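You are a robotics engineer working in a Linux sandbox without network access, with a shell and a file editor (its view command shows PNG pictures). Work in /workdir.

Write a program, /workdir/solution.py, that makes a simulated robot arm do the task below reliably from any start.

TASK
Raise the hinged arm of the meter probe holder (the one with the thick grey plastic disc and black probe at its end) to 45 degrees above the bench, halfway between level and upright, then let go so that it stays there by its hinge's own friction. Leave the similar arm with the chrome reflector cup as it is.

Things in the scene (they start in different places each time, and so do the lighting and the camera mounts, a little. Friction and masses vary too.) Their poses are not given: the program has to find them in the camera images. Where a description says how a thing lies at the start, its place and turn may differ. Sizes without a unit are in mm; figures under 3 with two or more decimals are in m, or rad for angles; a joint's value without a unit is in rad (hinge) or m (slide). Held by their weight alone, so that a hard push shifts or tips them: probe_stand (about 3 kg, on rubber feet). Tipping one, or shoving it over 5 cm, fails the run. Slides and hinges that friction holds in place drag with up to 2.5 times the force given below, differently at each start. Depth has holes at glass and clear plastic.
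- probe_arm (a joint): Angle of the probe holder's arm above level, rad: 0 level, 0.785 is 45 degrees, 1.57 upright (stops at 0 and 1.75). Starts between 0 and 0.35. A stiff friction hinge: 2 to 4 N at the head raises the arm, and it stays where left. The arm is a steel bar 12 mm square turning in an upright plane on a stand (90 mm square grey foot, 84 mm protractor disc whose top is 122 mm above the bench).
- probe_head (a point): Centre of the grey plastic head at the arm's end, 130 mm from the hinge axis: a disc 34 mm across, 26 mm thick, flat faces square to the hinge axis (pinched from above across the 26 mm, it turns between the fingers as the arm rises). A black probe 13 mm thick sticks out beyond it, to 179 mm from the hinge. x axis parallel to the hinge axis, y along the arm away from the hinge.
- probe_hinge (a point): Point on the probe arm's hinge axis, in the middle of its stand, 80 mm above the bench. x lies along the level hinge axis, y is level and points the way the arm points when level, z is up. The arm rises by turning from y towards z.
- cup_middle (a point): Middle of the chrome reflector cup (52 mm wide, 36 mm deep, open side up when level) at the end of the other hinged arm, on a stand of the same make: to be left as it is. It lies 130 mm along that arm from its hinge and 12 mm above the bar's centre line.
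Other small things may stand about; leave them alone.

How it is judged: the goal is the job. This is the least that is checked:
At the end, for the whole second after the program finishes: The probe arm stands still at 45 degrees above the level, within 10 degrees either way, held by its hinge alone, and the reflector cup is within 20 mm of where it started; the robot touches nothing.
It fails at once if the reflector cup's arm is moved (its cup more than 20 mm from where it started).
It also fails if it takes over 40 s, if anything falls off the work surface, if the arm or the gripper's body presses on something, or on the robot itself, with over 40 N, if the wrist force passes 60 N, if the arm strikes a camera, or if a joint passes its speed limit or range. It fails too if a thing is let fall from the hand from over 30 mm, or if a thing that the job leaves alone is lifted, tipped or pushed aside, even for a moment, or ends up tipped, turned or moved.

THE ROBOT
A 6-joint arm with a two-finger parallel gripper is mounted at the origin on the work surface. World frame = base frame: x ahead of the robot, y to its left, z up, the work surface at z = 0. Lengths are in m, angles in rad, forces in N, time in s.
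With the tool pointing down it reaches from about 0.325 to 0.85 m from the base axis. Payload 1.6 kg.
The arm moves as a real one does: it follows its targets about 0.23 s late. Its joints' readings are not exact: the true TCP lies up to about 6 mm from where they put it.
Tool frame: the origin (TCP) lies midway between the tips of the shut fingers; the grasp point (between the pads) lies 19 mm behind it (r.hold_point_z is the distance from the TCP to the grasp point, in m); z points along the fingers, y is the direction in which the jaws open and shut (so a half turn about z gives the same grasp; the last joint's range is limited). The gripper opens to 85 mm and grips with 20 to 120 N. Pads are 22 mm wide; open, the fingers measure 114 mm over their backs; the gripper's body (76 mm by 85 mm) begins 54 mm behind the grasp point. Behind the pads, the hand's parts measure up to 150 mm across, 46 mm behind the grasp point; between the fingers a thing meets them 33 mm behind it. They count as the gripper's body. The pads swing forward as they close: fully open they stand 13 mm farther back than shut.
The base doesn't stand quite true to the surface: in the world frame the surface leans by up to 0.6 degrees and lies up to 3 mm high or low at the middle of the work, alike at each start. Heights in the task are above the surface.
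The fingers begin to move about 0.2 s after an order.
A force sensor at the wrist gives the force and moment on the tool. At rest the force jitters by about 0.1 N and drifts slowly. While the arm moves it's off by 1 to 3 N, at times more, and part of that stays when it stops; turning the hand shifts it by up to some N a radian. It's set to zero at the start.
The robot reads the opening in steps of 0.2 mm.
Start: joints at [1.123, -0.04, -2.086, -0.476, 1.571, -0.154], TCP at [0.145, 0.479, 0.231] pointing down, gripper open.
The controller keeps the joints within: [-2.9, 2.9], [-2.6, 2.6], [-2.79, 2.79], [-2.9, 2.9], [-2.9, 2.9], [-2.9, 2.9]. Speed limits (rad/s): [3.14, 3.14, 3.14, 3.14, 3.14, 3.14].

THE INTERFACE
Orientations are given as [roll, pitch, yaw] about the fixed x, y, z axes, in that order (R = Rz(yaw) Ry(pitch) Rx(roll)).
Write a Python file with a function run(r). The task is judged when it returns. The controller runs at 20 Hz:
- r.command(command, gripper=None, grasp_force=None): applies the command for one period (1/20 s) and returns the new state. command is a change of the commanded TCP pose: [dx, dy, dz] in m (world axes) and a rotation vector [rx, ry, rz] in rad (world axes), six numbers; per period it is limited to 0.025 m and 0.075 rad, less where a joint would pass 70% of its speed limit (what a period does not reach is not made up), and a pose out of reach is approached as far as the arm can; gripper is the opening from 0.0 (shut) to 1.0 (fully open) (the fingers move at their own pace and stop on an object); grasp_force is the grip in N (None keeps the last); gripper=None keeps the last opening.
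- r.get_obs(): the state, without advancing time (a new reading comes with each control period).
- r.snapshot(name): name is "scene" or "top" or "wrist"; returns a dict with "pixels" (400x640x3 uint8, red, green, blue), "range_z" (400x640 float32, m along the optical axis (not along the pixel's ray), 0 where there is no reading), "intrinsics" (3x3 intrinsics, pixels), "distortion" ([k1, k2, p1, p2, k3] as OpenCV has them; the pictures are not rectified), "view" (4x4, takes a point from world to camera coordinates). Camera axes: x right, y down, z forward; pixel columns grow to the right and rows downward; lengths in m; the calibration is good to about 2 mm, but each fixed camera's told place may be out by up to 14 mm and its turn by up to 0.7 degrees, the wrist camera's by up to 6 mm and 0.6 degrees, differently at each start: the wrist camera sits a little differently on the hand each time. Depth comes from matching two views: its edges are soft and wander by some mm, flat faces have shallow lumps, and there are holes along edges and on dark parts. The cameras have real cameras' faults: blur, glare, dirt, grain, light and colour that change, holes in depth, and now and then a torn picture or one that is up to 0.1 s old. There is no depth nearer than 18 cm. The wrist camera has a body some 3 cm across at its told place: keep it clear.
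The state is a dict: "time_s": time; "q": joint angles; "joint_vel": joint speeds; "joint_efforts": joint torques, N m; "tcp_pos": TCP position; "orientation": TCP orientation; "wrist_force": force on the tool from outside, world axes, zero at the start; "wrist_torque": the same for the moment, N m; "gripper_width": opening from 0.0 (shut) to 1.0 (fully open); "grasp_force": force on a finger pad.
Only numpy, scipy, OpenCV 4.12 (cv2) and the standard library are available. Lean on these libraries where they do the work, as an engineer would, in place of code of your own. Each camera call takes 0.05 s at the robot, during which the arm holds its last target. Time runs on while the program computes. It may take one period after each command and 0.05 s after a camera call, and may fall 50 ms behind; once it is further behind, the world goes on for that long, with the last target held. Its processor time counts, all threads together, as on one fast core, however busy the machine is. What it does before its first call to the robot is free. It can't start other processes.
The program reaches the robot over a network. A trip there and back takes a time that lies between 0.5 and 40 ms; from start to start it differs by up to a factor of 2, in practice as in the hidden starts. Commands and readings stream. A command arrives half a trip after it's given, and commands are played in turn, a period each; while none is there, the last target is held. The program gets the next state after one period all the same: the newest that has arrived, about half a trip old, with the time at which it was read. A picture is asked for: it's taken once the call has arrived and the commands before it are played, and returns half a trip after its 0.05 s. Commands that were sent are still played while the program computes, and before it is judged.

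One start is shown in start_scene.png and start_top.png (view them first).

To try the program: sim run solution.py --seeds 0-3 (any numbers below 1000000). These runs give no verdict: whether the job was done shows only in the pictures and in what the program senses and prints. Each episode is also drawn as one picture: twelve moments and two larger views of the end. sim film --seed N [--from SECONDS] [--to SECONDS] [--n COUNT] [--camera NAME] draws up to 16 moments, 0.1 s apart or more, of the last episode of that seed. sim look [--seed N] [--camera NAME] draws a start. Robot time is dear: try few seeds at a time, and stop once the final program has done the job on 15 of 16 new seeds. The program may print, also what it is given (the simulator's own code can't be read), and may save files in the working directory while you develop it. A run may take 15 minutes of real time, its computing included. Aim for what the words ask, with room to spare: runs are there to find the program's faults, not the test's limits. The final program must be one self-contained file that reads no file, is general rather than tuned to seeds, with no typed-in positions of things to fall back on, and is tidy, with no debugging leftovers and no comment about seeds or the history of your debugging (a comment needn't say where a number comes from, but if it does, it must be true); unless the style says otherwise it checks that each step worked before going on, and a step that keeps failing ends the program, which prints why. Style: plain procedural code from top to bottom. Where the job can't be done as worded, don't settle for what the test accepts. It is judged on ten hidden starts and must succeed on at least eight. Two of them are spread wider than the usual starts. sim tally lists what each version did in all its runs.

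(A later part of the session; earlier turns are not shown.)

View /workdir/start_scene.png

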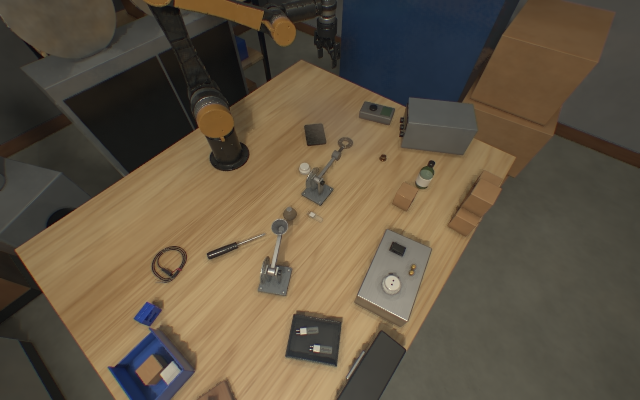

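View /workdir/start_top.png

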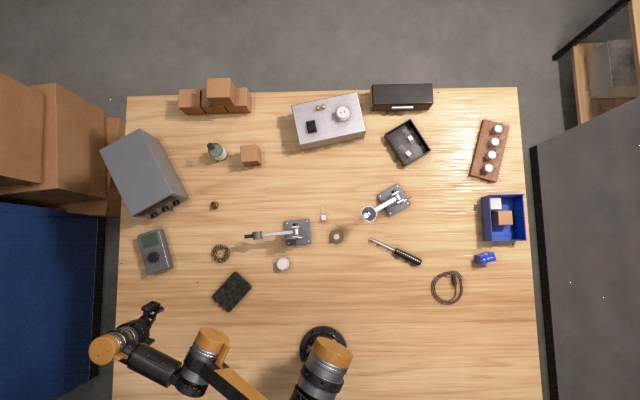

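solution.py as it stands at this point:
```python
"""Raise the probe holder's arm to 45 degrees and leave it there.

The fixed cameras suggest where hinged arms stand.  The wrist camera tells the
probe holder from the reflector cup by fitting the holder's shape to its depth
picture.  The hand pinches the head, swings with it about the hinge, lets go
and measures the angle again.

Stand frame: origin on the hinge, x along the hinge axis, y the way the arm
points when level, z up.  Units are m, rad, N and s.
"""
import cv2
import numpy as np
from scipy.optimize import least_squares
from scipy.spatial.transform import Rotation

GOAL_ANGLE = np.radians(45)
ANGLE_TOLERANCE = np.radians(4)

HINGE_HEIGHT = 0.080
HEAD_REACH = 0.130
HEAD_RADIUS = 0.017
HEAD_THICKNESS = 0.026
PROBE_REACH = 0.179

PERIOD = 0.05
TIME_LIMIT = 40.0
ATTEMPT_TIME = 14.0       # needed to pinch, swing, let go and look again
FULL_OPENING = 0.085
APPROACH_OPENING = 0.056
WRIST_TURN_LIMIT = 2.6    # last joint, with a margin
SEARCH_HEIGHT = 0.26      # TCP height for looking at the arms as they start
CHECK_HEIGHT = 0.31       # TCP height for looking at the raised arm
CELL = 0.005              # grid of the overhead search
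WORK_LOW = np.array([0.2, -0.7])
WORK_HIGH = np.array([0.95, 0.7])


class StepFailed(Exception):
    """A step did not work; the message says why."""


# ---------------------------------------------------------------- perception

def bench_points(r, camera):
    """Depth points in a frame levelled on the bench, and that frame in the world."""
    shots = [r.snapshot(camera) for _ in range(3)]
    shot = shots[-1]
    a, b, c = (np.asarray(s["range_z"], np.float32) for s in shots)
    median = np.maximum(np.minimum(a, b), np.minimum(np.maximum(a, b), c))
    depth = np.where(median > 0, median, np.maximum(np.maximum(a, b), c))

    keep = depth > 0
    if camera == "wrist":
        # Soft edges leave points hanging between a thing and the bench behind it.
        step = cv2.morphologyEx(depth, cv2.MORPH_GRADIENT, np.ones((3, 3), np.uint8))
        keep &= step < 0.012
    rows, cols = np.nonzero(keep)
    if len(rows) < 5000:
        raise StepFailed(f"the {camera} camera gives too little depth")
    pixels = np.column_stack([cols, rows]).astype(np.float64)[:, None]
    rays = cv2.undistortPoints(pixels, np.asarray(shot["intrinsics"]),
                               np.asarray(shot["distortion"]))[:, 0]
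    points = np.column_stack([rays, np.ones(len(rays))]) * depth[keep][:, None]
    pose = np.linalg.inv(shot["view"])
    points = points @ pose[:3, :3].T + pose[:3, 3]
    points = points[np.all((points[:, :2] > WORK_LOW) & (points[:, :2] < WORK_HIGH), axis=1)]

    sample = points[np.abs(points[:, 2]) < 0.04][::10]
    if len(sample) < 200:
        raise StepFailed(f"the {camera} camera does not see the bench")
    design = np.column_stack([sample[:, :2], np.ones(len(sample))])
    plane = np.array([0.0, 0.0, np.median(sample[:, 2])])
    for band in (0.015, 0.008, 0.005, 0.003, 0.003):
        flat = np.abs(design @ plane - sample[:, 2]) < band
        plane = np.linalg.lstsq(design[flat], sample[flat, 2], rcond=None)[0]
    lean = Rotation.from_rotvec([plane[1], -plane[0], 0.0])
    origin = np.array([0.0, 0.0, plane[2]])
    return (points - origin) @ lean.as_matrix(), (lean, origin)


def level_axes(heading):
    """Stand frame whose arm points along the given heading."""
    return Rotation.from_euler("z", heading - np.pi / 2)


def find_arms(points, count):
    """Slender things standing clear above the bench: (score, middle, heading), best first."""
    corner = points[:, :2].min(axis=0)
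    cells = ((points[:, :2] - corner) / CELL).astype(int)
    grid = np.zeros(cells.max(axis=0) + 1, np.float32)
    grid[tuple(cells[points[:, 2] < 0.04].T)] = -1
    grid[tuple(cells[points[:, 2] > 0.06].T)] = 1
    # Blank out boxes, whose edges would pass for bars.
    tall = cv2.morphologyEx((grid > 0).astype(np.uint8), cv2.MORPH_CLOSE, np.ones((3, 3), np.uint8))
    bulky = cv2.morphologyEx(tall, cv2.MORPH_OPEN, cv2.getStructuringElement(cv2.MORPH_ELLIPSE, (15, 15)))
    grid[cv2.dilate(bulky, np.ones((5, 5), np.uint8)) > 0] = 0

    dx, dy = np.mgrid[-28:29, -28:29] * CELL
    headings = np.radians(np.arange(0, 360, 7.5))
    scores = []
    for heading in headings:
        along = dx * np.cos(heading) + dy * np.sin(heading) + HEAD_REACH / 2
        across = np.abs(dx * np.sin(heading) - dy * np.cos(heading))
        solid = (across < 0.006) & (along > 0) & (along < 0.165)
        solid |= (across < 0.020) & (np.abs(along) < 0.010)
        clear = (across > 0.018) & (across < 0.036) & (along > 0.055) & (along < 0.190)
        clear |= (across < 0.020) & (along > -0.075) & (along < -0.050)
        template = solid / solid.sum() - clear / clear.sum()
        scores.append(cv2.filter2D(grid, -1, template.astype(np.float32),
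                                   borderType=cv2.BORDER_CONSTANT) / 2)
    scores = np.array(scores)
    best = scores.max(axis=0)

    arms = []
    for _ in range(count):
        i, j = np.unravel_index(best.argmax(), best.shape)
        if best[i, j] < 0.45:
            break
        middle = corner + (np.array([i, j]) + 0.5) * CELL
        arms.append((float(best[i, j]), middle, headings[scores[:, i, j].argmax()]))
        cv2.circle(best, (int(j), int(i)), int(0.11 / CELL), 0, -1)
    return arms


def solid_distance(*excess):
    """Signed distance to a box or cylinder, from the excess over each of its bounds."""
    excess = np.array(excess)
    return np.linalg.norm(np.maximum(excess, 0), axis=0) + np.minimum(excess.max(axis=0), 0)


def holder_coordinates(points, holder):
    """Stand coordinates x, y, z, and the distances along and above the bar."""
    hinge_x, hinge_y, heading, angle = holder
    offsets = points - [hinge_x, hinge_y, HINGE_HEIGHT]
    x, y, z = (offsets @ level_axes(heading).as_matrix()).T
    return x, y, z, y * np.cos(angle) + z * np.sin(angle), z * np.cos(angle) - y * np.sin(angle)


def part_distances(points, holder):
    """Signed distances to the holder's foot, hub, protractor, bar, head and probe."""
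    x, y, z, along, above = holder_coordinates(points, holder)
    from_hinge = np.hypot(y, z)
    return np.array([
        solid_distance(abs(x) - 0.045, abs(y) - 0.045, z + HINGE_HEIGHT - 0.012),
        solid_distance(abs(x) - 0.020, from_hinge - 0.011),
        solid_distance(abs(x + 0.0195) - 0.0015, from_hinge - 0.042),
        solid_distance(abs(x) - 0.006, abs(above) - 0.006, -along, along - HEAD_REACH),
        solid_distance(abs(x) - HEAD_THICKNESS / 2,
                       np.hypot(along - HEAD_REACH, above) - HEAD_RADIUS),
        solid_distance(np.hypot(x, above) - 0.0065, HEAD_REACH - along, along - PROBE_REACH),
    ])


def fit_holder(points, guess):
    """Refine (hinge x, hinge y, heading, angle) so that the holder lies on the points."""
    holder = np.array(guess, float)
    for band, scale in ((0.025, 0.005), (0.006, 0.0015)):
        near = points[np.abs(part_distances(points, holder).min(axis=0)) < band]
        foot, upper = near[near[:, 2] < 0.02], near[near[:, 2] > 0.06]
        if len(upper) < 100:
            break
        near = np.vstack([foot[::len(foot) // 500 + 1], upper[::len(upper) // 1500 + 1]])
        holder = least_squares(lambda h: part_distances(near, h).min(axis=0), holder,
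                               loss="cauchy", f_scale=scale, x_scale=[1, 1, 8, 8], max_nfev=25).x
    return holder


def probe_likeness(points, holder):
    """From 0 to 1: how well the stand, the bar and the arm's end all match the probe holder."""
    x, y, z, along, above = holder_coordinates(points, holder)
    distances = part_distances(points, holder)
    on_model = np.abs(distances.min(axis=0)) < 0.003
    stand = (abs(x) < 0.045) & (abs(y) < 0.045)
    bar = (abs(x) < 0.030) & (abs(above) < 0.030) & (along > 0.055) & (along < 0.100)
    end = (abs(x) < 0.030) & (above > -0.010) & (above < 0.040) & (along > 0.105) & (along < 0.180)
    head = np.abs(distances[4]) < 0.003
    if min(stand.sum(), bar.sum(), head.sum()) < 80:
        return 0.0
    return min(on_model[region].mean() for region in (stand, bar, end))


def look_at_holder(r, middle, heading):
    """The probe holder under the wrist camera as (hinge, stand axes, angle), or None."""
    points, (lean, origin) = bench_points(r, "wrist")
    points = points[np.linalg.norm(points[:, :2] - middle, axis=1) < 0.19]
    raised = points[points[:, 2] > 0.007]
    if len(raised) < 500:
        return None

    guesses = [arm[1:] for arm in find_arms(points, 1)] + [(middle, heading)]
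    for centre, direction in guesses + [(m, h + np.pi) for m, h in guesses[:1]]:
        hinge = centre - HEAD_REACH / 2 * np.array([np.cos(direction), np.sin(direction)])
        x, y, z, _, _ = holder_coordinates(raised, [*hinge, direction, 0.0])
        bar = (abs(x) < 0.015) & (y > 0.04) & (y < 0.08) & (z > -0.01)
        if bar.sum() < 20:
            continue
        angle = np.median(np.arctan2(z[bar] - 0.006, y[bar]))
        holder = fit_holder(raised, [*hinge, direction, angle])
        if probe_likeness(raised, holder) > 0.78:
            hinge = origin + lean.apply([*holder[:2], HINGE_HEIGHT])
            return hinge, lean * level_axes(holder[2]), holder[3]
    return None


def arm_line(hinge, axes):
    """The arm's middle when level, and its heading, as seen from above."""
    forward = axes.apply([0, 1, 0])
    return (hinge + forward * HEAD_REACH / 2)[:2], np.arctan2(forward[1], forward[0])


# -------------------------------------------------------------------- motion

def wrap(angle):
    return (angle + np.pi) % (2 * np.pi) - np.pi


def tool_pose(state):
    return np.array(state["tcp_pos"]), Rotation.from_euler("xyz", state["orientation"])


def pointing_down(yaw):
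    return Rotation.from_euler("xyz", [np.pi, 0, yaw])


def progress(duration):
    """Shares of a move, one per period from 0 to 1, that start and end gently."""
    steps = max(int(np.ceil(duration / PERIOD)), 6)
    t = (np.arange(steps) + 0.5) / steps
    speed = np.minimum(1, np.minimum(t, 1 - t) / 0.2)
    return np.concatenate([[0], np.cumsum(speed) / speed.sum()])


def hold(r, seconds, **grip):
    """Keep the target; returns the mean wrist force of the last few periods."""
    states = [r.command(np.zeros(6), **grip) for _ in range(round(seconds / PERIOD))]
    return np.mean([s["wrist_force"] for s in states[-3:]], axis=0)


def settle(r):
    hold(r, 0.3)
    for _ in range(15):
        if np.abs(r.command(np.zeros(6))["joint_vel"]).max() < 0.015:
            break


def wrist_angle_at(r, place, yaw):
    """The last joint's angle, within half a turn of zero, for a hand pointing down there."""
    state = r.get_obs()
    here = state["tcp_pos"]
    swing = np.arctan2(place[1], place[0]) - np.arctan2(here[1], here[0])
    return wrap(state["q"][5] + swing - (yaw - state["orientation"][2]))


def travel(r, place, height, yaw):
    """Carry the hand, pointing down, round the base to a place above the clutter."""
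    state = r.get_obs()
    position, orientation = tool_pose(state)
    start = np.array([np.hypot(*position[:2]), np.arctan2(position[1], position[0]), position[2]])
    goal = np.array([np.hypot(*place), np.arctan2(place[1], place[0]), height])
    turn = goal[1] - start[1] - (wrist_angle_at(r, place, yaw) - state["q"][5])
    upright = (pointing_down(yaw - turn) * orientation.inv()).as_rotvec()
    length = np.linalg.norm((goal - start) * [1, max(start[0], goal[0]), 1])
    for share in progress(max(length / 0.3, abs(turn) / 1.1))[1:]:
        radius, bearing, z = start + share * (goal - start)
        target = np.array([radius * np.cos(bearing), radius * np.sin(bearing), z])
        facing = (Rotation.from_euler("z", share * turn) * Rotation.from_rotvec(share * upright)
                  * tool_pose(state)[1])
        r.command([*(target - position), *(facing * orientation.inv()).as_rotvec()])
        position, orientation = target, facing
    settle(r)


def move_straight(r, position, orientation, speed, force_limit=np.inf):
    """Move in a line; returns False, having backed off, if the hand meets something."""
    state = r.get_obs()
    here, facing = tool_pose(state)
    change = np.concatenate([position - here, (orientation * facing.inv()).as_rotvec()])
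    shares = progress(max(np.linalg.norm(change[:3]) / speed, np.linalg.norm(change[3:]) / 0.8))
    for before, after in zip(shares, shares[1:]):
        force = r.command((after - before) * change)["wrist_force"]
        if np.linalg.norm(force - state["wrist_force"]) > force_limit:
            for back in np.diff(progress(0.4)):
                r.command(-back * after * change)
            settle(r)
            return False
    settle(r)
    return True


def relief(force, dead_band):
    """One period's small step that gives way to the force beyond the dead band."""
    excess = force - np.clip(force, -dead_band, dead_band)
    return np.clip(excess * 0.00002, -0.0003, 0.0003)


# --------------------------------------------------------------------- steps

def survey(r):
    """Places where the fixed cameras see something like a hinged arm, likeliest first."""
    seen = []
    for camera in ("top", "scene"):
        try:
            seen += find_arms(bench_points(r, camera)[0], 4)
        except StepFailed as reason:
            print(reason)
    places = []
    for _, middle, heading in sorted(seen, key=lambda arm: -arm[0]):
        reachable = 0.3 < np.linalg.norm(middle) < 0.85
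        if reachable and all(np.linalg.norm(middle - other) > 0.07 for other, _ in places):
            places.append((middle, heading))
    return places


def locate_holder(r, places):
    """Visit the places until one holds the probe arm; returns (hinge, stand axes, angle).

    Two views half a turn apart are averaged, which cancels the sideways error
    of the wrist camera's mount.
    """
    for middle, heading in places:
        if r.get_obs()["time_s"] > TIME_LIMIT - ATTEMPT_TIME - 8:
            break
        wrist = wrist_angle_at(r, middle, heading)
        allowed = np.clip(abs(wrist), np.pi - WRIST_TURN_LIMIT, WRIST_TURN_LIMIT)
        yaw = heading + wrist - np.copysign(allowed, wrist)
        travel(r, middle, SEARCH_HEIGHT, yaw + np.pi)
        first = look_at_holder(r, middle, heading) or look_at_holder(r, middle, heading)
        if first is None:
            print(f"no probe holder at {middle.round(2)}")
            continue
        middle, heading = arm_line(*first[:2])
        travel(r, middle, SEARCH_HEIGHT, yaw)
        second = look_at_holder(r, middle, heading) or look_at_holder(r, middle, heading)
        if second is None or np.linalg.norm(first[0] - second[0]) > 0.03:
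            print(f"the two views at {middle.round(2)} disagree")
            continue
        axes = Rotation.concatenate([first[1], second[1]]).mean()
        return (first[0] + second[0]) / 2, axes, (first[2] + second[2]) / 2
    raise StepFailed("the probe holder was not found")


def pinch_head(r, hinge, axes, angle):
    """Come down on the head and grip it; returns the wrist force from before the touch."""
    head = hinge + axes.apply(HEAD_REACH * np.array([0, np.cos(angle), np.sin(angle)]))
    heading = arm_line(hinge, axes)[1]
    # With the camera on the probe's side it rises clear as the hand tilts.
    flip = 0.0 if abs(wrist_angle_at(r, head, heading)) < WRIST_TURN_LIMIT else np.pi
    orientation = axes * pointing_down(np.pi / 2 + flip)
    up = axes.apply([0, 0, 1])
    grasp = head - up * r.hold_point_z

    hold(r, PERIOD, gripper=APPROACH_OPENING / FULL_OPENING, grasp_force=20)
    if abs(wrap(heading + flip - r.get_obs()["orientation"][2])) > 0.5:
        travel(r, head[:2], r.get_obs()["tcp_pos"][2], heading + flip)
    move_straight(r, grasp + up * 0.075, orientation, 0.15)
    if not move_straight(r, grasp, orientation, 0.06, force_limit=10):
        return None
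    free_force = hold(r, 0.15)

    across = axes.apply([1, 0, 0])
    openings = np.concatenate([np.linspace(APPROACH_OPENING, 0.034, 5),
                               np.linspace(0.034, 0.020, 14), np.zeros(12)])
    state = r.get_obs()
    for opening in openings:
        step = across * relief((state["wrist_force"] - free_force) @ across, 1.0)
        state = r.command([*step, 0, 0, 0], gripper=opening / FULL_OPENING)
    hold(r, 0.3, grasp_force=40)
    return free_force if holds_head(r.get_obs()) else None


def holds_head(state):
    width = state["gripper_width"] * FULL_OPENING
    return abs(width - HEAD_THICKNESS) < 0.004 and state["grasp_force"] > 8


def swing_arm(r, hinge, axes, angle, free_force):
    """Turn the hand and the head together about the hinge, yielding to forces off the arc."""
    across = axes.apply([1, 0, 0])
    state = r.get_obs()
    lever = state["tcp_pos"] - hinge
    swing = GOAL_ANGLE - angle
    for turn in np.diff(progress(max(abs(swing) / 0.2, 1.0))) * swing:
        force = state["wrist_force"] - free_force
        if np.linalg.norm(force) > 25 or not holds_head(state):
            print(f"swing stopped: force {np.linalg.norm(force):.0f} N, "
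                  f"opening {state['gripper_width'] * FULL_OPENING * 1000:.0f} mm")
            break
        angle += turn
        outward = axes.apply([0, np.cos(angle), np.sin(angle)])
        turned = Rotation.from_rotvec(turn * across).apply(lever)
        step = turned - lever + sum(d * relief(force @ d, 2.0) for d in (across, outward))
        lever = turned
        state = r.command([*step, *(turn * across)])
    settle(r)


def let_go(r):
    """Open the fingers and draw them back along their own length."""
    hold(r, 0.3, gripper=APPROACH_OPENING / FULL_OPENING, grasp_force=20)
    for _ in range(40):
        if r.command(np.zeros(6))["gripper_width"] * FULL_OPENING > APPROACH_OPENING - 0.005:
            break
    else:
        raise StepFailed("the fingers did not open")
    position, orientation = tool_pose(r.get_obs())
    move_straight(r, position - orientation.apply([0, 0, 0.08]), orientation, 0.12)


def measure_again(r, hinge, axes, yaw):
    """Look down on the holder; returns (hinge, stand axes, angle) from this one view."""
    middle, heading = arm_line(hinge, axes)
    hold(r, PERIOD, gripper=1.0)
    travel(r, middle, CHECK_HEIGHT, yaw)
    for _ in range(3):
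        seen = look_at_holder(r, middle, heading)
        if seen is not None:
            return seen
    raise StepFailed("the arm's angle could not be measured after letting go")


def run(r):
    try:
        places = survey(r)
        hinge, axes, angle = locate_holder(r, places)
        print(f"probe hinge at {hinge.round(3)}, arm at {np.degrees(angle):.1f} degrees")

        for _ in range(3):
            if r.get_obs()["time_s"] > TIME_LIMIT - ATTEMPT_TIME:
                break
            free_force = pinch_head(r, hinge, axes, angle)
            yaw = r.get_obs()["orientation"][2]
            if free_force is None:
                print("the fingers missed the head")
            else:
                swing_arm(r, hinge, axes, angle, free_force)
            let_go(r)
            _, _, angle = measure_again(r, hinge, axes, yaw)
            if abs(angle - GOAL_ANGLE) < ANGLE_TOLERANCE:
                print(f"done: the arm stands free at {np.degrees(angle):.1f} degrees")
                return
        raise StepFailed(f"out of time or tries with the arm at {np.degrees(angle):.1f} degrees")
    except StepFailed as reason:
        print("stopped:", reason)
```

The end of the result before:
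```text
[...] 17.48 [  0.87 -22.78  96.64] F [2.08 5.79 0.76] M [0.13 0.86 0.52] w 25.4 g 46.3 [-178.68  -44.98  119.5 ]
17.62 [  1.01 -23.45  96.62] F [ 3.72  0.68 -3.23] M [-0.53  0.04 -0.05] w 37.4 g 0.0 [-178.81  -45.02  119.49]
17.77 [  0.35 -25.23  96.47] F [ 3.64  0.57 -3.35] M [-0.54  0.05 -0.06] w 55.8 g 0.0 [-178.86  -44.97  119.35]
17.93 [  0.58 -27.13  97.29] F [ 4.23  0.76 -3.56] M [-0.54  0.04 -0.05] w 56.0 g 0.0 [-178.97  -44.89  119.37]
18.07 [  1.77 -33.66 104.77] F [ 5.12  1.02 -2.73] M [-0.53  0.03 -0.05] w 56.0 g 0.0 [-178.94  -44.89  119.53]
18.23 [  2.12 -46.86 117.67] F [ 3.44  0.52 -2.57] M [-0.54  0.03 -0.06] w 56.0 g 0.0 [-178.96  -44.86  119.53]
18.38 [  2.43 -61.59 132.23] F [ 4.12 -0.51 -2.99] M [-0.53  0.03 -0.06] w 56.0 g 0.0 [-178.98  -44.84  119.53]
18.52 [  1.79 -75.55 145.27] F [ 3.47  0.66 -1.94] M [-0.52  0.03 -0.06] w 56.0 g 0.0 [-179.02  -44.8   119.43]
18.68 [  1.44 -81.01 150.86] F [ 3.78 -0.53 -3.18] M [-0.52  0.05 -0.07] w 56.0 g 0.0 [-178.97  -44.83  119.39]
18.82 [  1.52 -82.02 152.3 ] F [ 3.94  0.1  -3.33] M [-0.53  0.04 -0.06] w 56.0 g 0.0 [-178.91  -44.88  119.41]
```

```bash
cd /workdir; cat > kin.py <<'E'
import pickle,numpy as np,solution as S
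from scipy.spatial.transform import Rotation as R
from scipy.optimize import least_squares
np.set_printoptions(precision=3,suppress=True,linewidth=200)
L=pickle.load(open('data/r1.pkl','rb'))['log'][::4]
def fk(q,p):
    d1,a2,a3,d4,d5,d6=p
    R1=R.from_euler('z',q[0]);P2=np.array([0,0,d1])
    R2=R1*R.from_euler('y',q[1]);P3=P2+R2.apply([0,0,a2])
    R3=R2*R.from_euler('y',-q[2]);P4=P3+R3.apply([0,0,a3])
    R4=R3*R.from_euler('y',q[3]);P4b=P4+R4.apply([0,d4,0]);P5=P4b+R4.apply([0,0,d5])
    R5=R4*R.from_euler('z',SG*(q[4]-np.pi/2))*R.from_euler('y',np.pi/2)*R.from_euler('z',q[5]+OFF)
    return P5+R5.apply([0,0,d6]),R5,(P3,P4,P4b,P5)
def res(p): 
    return np.concatenate([np.r_[fk(o['q'],p)[0]-o['tcp_pos'],(fk(o['q'],p)[1]*S.tool_pose(o)[1].inv()).as_rotvec()*.2] for o in L])
best=[]
for SG in(1,-1):
  for OFF in(0,np.pi):
    s=least_squares(res,[.2,.5,.5,.07,.1,.3],max_nfev=8);best.append((s.cost,SG,OFF,s.x))
c,SG,OFF,p=min(best,key=lambda b:b[0]);print(c,SG,OFF,p)
def ik(P,O,q): 
    s=least_squares(lambda q:np.r_[fk(q,p)[0]-P,(fk(q,p)[1]*O.inv()).as_rotvec()*.2],q);return s.x,s.cost
for hx,hy in((.4,.2),(.4,-.1),(.45,-.42),(.65,-.35),(.65,.25)):
  for hd in(10,45,90,135,170):
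    hd=np.radians(hd);A=S.level_axes(hd);H=np.array([hx,hy,.08]);out=[]
    q=np.array([np.arctan2(hy,hx),0,-2,-.4,1.57,np.arctan2(hy,hx)-hd])
    for a,b in((0,0),(.785,0),(.785,.08)):
        O=A*R.from_euler('x',a)*S.pointing_down(np.pi/2);P=H+(A*R.from_euler('x',a)).apply([0,.13,-.019+b])
        q,c=ik(P,O,q);out.append((q,fk(q,p)[2][1][2],c))
    print(hx,hy,round(np.degrees(hd)),out[0][0],out[1][0],out[2][0][2:5],'J4 z',np.array([o[1] for o in out]),max(o[2] for o in out)>1e-8)
E
python3 kin.py
```

```bash
cd /workdir; for s in $(seq 7 22); do sim look --seed $s --camera top >/dev/null; done; python3 -c "
import cv2,numpy as np
ims=[cv2.imread(f'pics/look_{i}.png')[90:310,130:510] for i in range(7,23)]
cv2.imwrite('m.png',np.vstack([np.hstack(ims[i:i+4]) for i in (0,4,8,12)]))"
```

View /workdir/m.png

```text
9.03370408928228e-19 1 3.141592653589793 [0.244 0.367 0.344 0.077 0.203 0.222]
0.4 0.2 10 [ 0.265  0.489 -2.059 -0.978  1.571  0.09 ] [ 0.307  0.736 -2.407 -2.352  1.477  0.094] [-2.598 -2.272  1.462] J4 z [0.283 0.172 0.229] False
0.4 0.2 45 [ 0.401  0.487 -2.063 -0.979  1.571 -0.384] [ 0.229  0.688 -2.445 -2.266  1.953 -0.414] [-2.637 -2.113  2.009] J4 z [0.283 0.184 0.245] False
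0.4 0.2 90 [ 0.542  0.395 -2.235 -1.059  1.571 -1.029] [ 0.175  0.251 -2.508 -1.361  2.341 -1.326] [-2.475 -0.829  2.355] J4 z [0.283 0.281 0.364] False
0.4 0.2 135 [ 0.577  0.232 -2.522 -1.184  1.571 -1.779] [ 0.193  0.001 -2.179 -0.1    2.198 -2.331] [-1.968  0.177  2.148] J4 z [0.283 0.415 0.481] False
0.4 0.2 170 [ 0.466  0.089 -2.736 -1.254  1.571 -2.501] [ 0.244  0.076 -1.97   0.264  1.862 -2.837] [-1.708  0.464  1.833] J4 z [0.283 0.453 0.511] False
0.4 -0.1 10 [-0.29   0.421 -2.187 -1.037  1.571 -0.464] [-0.513  0.661 -2.564 -2.312  2.036 -0.527] [-2.748 -2.058  2.104] J4 z [0.283 0.191 0.256] False
0.4 -0.1 45 [-0.173  0.35  -2.318 -1.097  1.571 -0.958] [-0.558  0.238 -2.621 -1.51   2.33  -1.254] [-2.593 -0.87   2.353] J4 z [0.283 0.271 0.357] False
0.4 -0.1 90 [-0.117  0.189 -2.591 -1.21   1.571 -1.688] [-0.542 -0.106 -2.299 -0.146  2.221 -2.276] [-2.09   0.154  2.168] J4 z [0.283 0.409 0.477] False
0.4 -0.1 135 [-0.277 -0.02  -2.858 -1.267  1.571 -2.634] [-0.471 -0.008 -2.048  0.291  1.791 -2.916] [-1.786  0.479  1.767] J4 z [0.283 0.456 0.513] False
0.4 -0.1 170 [-0.552 -0.11  -2.928 -1.247  1.571 -3.519] [-0.403  0.012 -2.022  0.308  1.41  -3.305] [-1.743  0.496  1.427] J4 z [0.283 0.457 0.514] False
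0.45 -0.42 10 [-0.712  0.726 -1.6   -0.755  1.571 -0.886] [-0.952  0.658 -1.967 -1.46   2.263 -0.979] [-2.065 -1.249  2.296] J4 z [0.283 0.235 0.306] False
0.45 -0.42 45 [-0.666  0.597 -1.853 -0.879  1.571 -1.451] [-0.959  0.43  -1.863 -0.552  2.341 -1.814] [-1.747 -0.254  2.322] J4 z [0.283 0.35  0.423] False
0.45 -0.42 90 [-0.716  0.424 -2.182 -1.035  1.571 -2.287] [-0.927  0.479 -1.471  0.295  2.009 -2.653] [-1.173  0.533  1.978] J4 z [0.283 0.442 0.502] False
0.45 -0.42 135 [-0.9    0.339 -2.337 -1.106  1.571 -3.256] [-0.869  0.543 -1.321  0.49   1.512 -3.201] [-0.923  0.747  1.517] J4 z [0.283 0.459 0.516] False
0.45 -0.42 170 [-1.04   0.383 -2.257 -1.07   1.571 -4.007] [-0.825  0.498 -1.442  0.302  1.129 -3.635] [-1.105  0.556  1.159] J4 z [0.283 0.442 0.501] False
0.65 -0.35 10 [-0.489  1.071 -0.91  -0.41   1.571 -0.664] [-0.65   0.947 -1.469 -1.441  2.116 -0.653] [-1.657 -1.386  2.151] J4 z [0.283 0.201 0.264] False
0.65 -0.35 45 [-0.432  0.91  -1.234 -0.573  1.571 -1.218] [-0.668  0.761 -1.496 -0.803  2.349 -1.406] [-1.495 -0.584  2.355] J4 z [0.283 0.292 0.364] False
0.65 -0.35 90 [-0.438  0.696 -1.659 -0.784  1.571 -2.009] [-0.654  0.765 -1.064  0.288  2.166 -2.396] [-0.716  0.575  2.136] J4 z [0.283 0.421 0.483] False
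0.65 -0.35 135 [-0.558  0.563 -1.918 -0.91   1.571 -2.914] [-0.61   0.936 -0.645  0.767  1.694 -3.017] [0.    1.082 1.695] J4 z [0.283 0.458 0.51 ] True
0.65 -0.35 170 [-0.685  0.565 -1.913 -0.908  1.571 -3.652] [-0.571  0.915 -0.699  0.702  1.294 -3.429] [-0.     1.06   1.307] J4 z [0.283 0.453 0.506] True
0.65 0.25 10 [ 0.244  1.011 -1.029 -0.47   1.571  0.069] [ 0.264  0.961 -1.573 -1.746  1.508  0.063] [-1.801 -1.759  1.502] J4 z [0.283 0.172 0.229] False
0.65 0.25 45 [ 0.338  0.991 -1.071 -0.491  1.571 -0.447] [ 0.217  0.921 -1.609 -1.659  1.961 -0.425] [-1.82  -1.636  1.994] J4 z [0.283 0.185 0.244] False
0.65 0.25 90 [ 0.427  0.834 -1.385 -0.648  1.571 -1.144] [ 0.183  0.697 -1.673 -0.979  2.339 -1.314] [-1.693 -0.751  2.351] J4 z [0.283 0.279 0.352] False
0.65 0.25 135 [ 0.432  0.635 -1.778 -0.842  1.571 -1.924] [ 0.195  0.633 -1.311  0.134  2.198 -2.329] [-1.049  0.392  2.167] J4 z [0.283 0.414 0.478] False
0.65 0.25 170 [ 0.351  0.517 -2.007 -0.953  1.571 -2.616] [ 0.228  0.746 -1.001  0.567  1.851 -2.849] [-0.461  0.907  1.832] J4 z [0.283 0.453 0.511] False
```

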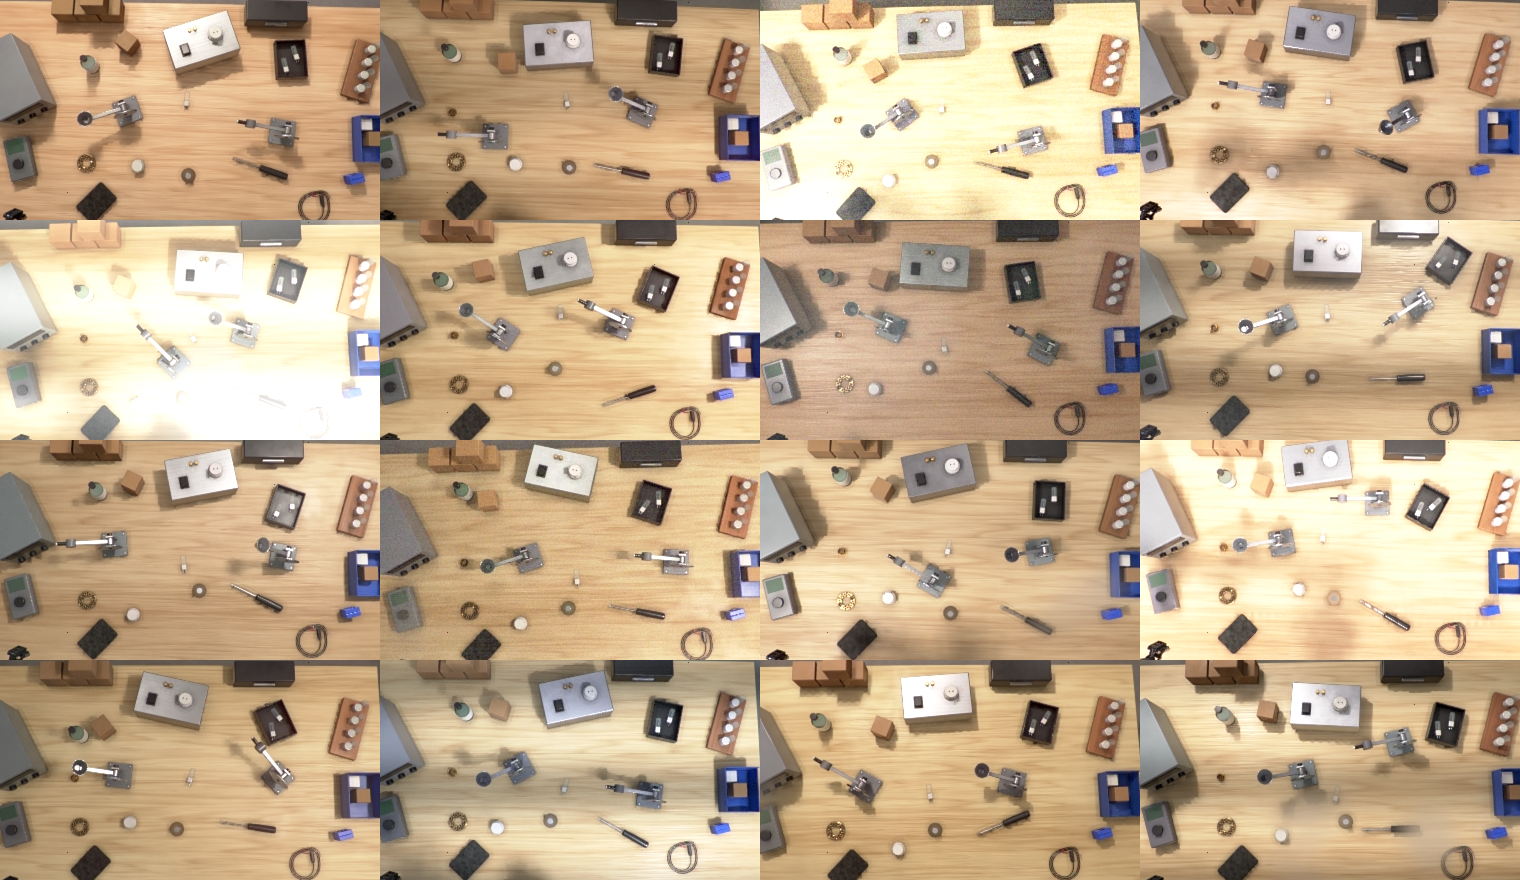

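```bash
cd /workdir; python3 - <<'E'
s=open('solution.py').read()
def rep(a,b):
    global s
    assert s.count(a)==1,a
    s=s.replace(a,b)
rep("WRIST_TURN_LIMIT = 2.6    # last joint, with a margin\n","WRIST_LOOK_LIMIT = 2.6    # last joint while looking\nWRIST_GRASP_LIMIT = 2.15  # last joint at the pinch: the swing turns it further\n")
rep("PROBE_REACH = 0.179\n","PROBE_REACH = 0.179\nHIGHEST_START = 0.35\n")
rep('''        radius, bearing, z = start + share * (goal - start)
''','''        climb = min(1, 2.5 * share) if height > start[2] else share
        radius, bearing, z = start + [share, share, climb] * (goal - start)
''')
rep("max(length / 0.3, abs(turn) / 1.1)","max(length / 0.3, abs(turn) / 1.1, abs(height - start[2]) / 0.1)")
rep("excess * 0.00002","excess * 0.000012")
rep("relief(force @ d, 2.0)","relief(force @ d, 3.0)")
rep('''        wrist = wrist_angle_at(r, middle, heading)
        allowed = np.clip(abs(wrist), np.pi - WRIST_TURN_LIMIT, WRIST_TURN_LIMIT)
        yaw = heading + wrist - np.copysign(allowed, wrist)
''','''        # End with the camera on the probe's side if the wrist allows: there it
        # rises clear of everything as the hand tilts.
        yaw = heading
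        if abs(wrist_angle_at(r, middle, yaw)) > WRIST_GRASP_LIMIT - 0.2:
            yaw += np.pi
        wrist = wrist_angle_at(r, middle, yaw)
        yaw += wrist - np.copysign(max(abs(wrist), np.pi - WRIST_LOOK_LIMIT), wrist)
''')
rep('''returns (hinge, stand axes, angle).

    Two views half a turn apart are averaged, which cancels the sideways error
    of the wrist camera's mount.
''','''returns (hinge, stand axes, angle, mount).

    Two views half a turn apart are averaged, which cancels the sideways error
    of the wrist camera's mount.  mount is the correction, in tool axes, that
    a single view needs.
''')
rep('''        return (first[0] + second[0]) / 2, axes, (first[2] + second[2]) / 2
''','''        hinge = (first[0] + second[0]) / 2
        mount = tool_pose(r.get_obs())[1].inv().apply(hinge - second[0])
        return hinge, axes, (first[2] + second[2]) / 2, mount
''')
a=s.index('    """Come down on the head');b=s.index("    free_force = hold(r, 0.15)")
s=s[:a]+'''    """Come down on the head and grip it; returns the force before the touch, or None."""
    head = hinge + axes.apply(HEAD_REACH * np.array([0, np.cos(angle), np.sin(angle)]))
    heading = arm_line(hinge, axes)[1]
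    state = r.get_obs()
    flip = 0.0 if np.cos(heading - state["orientation"][2]) > 0 else np.pi
    hold(r, PERIOD, gripper=APPROACH_OPENING / FULL_OPENING, grasp_force=20)
    if abs(wrist_angle_at(r, head, heading + flip)) > WRIST_GRASP_LIMIT:
        flip += np.pi
        travel(r, head[:2], state["tcp_pos"][2], heading + flip)

    # Over a raised arm the hand leans back, so that the probe stays clear of the palm.
    lean = Rotation.from_euler("x", max(0.0, angle - HIGHEST_START))
    orientation = axes * lean * pointing_down(np.pi / 2 + flip)
    back = orientation.apply([0, 0, -1])
    grasp = head - back * r.hold_point_z
    if not (move_straight(r, grasp + back * 0.075, orientation, 0.15, force_limit=15)
            and move_straight(r, grasp, orientation, 0.06, force_limit=10)):
        return None
'''+s[b:]
rep("Open the fingers and draw them back along their own length.","Open the fingers and lift them clear of the arm.")
rep("position - orientation.apply([0, 0, 0.08]), orientation, 0.12","position + [0, 0, 0.08], orientation, 0.12")
rep('''def measure_again(r, hinge, axes, yaw):
    """Look down on the holder; returns (hinge, stand axes, angle) from this one view."""
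    middle, heading = arm_line(hinge, axes)
''','''def measure_again(r, hinge, axes, mount):
    """Look down on the holder once more; returns (hinge, stand axes, angle)."""
    middle, heading = arm_line(hinge, axes)
    tool_x = tool_pose(r.get_obs())[1].apply([1, 0, 0])
    yaw = np.arctan2(tool_x[1], tool_x[0])
''')
rep('''            return seen
''','''            return seen[0] + tool_pose(r.get_obs())[1].apply(mount), seen[1], seen[2]
''')
rep("hinge, axes, angle = locate_holder","hinge, axes, angle, mount = locate_holder")
rep('''            yaw = r.get_obs()["orientation"][2]
''','')
rep("_, _, angle = measure_again(r, hinge, axes, yaw)","hinge, axes, angle = measure_again(r, hinge, axes, mount)")
rep("def move_straight(r, position, orientation, speed, force_limit=np.inf):","def move_straight(r, position, orientation, speed, force_limit=np.inf):")
rep('''            for back in np.diff(progress(0.4)):
                r.command(-back * after * change)''','''            for back in np.diff(progress(0.6)):
                r.command(-back * after * change)''')
open('solution.py','w').write(s)
E
cat solution.py tail.py > dev.py; sim run dev.py --seeds 11,14,15,21
```

```text
seed 11: ran (21.5 s, 0.57 s of it while the program computed)
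  peaks (forces smoothed over 0.04 s; joint_speed as a share of its limit): {'wrist_N': 8.13, 'joint_speed': 0.59}
  printed:
    0.0 survey [(array([0.46, 0.11]), np.float64(0.79)), (array([ 0.54, -0.14]), np.float64(1.31)), (array([ 0.45, -0.59]), np.float64(3.14)), (array([0.67, 0.28]), np.float64(1.7)), (array([0.72, 0.21]), np.float64(5.5))]
        fit [0.4223 0.0657 0.7652 0.2153] 0.96
    4.4 look_at_holder [0.4238 0.0654 0.0746] [ -0.6   0.9 -46.2] 12.3
        fit [0.4206 0.0509 0.7649 0.2163] 0.96
    8.1 look_at_holder [0.4214 0.0519 0.0753] [ -0.9  -0.1 -46.2] 12.4
    probe hinge at [0.423 0.059 0.075], arm at 12.4 degrees
    8.3 pinch_head [-0.90999613  0.28543416  0.18615057]
    13.3 swing_arm None
    16.5 let_go None
        fit [0.4201 0.0503 0.7714 0.7757] 0.97
    19.6 look_at_holder [0.4209 0.0512 0.0751] [ -0.9  -0.1 -45.8] 44.4
    done: the arm stands free at 44.4 degrees
    /workdir/data/r4.pkl
seed 14: ran (22.37 s, 0.61 s of it while the program computed)
  peaks (forces smoothed over 0.04 s; joint_speed as a share of its limit): {'wrist_N': 9.93, 'joint_speed': 0.43}
  printed:
    0.0 survey [(array([ 0.58, -0.28]), np.float64(2.23)), (array([0.53, 0.21]), np.float64(4.84)), (array([ 0.45, -0.57]), np.float64(3.14)), (array([0.69, 0.21]), np.float64(3.93)), (array([0.69, 0.29]), np.float64(2.36))]
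        fit [ 0.6234 -0.3433  2.1593  0.2022] 0.95
    4.9 look_at_holder [ 0.6248 -0.3434  0.0743] [ 0.6  0.8 33.7] 11.6
        fit [ 0.619  -0.3389  2.1618  0.2016] 0.97
    8.6 look_at_holder [ 0.6198 -0.3391  0.0746] [ 0.4  0.4 33.9] 11.6
    probe hinge at [ 0.622 -0.341  0.074], arm at 11.6 degrees
    8.9 pinch_head [ 0.04733789  1.16286718 -0.22576529]
    13.9 swing_arm None
    17.3 let_go None
        fit [ 0.6182 -0.3398  2.1595  0.7615] 0.98
    20.4 look_at_holder [ 0.6189 -0.3401  0.0743] [ 0.5  0.4 33.7] 43.6
    done: the arm stands free at 43.6 degrees
    /workdir/data/r5.pkl
seed 15: ran (19.91 s, 0.58 s of it while the program computed)
  peaks (forces smoothed over 0.04 s; joint_speed as a share of its limit): {'wrist_N': 12.39, 'joint_speed': 0.43}
  printed:
    0.0 survey [(array([0.54, 0.35]), np.float64(1.7)), (array([ 0.51, -0.28]), np.float64(1.44)), (array([ 0.45, -0.58]), np.float64(3.14)), (array([0.75, 0.27]), np.float64(1.83))]
        fit [0.545  0.2766 1.6785 0.3364] 0.97
    3.6 look_at_holder [0.5459 0.2764 0.0793] [0.2 0.6 6.2] 19.3
        fit [0.5337 0.2709 1.6786 0.3364] 0.95
    7.2 look_at_holder [0.5348 0.2722 0.0808] [-0.9  1.   6.2] 19.3
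    probe hinge at [0.54  0.274 0.08 ], arm at 19.3 degrees
    7.5 pinch_head [-1.11913514  0.42092434  0.27974851]
    12.3 swing_arm None
    14.9 let_go None
        fit [0.533  0.2698 1.6787 0.7766] 0.96
    17.9 look_at_holder [0.5342 0.2711 0.0807] [-1.   1.   6.2] 44.5
    done: the arm stands free at 44.5 degrees
    /workdir/data/r2.pkl
seed 21: ran (21.37 s, 0.53 s of it while the program computed)
  peaks (forces smoothed over 0.04 s; joint_speed as a share of its limit): {'wrist_N': 16.0, 'joint_speed': 0.56}
  printed:
    0.0 survey [(array([0.54, 0.33]), np.float64(1.05)), (array([ 0.53, -0.18]), np.float64(4.32)), (array([0.75, 0.24]), np.float64(0.79)), (array([ 0.46, -0.59]), np.float64(3.14)), (array([ 0.45, -0.3 ]), np.float64(3.93)), (array([0.66, 0.18]), np.float64(3.93))]
        fit [0.4877 0.261  1.035  0.2335] 0.98
    4.2 look_at_holder [0.4891 0.2614 0.0781] [ -0.8   0.8 -30.7] 13.4
        fit [0.4937 0.2615 1.0442 0.2335] 0.96
    7.9 look_at_holder [0.4943 0.2623 0.0778] [ -0.7   0.1 -30.2] 13.4
    probe hinge at [0.492 0.262 0.078], arm at 13.4 degrees
    8.1 pinch_head [ 0.23345651 -0.2537051   0.1171531 ]
    13.1 swing_arm None
    16.3 let_go None
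        fit [0.4936 0.2609 1.05   0.7811] 0.96
    19.4 look_at_holder [0.4942 0.2618 0.0777] [ -0.8   0.1 -29.8] 44.8
    done: the arm stands free at 44.8 degrees
    /workdir/data/r3.pkl
seed 11 drawn, picture: /workdir/pics/film_6_11.png
seed 14 drawn, picture: /workdir/pics/film_6_14.png
seed 15 drawn, picture: /workdir/pics/film_6_15.png
seed 21 drawn, picture: /workdir/pics/film_6_21.png
4 run
```

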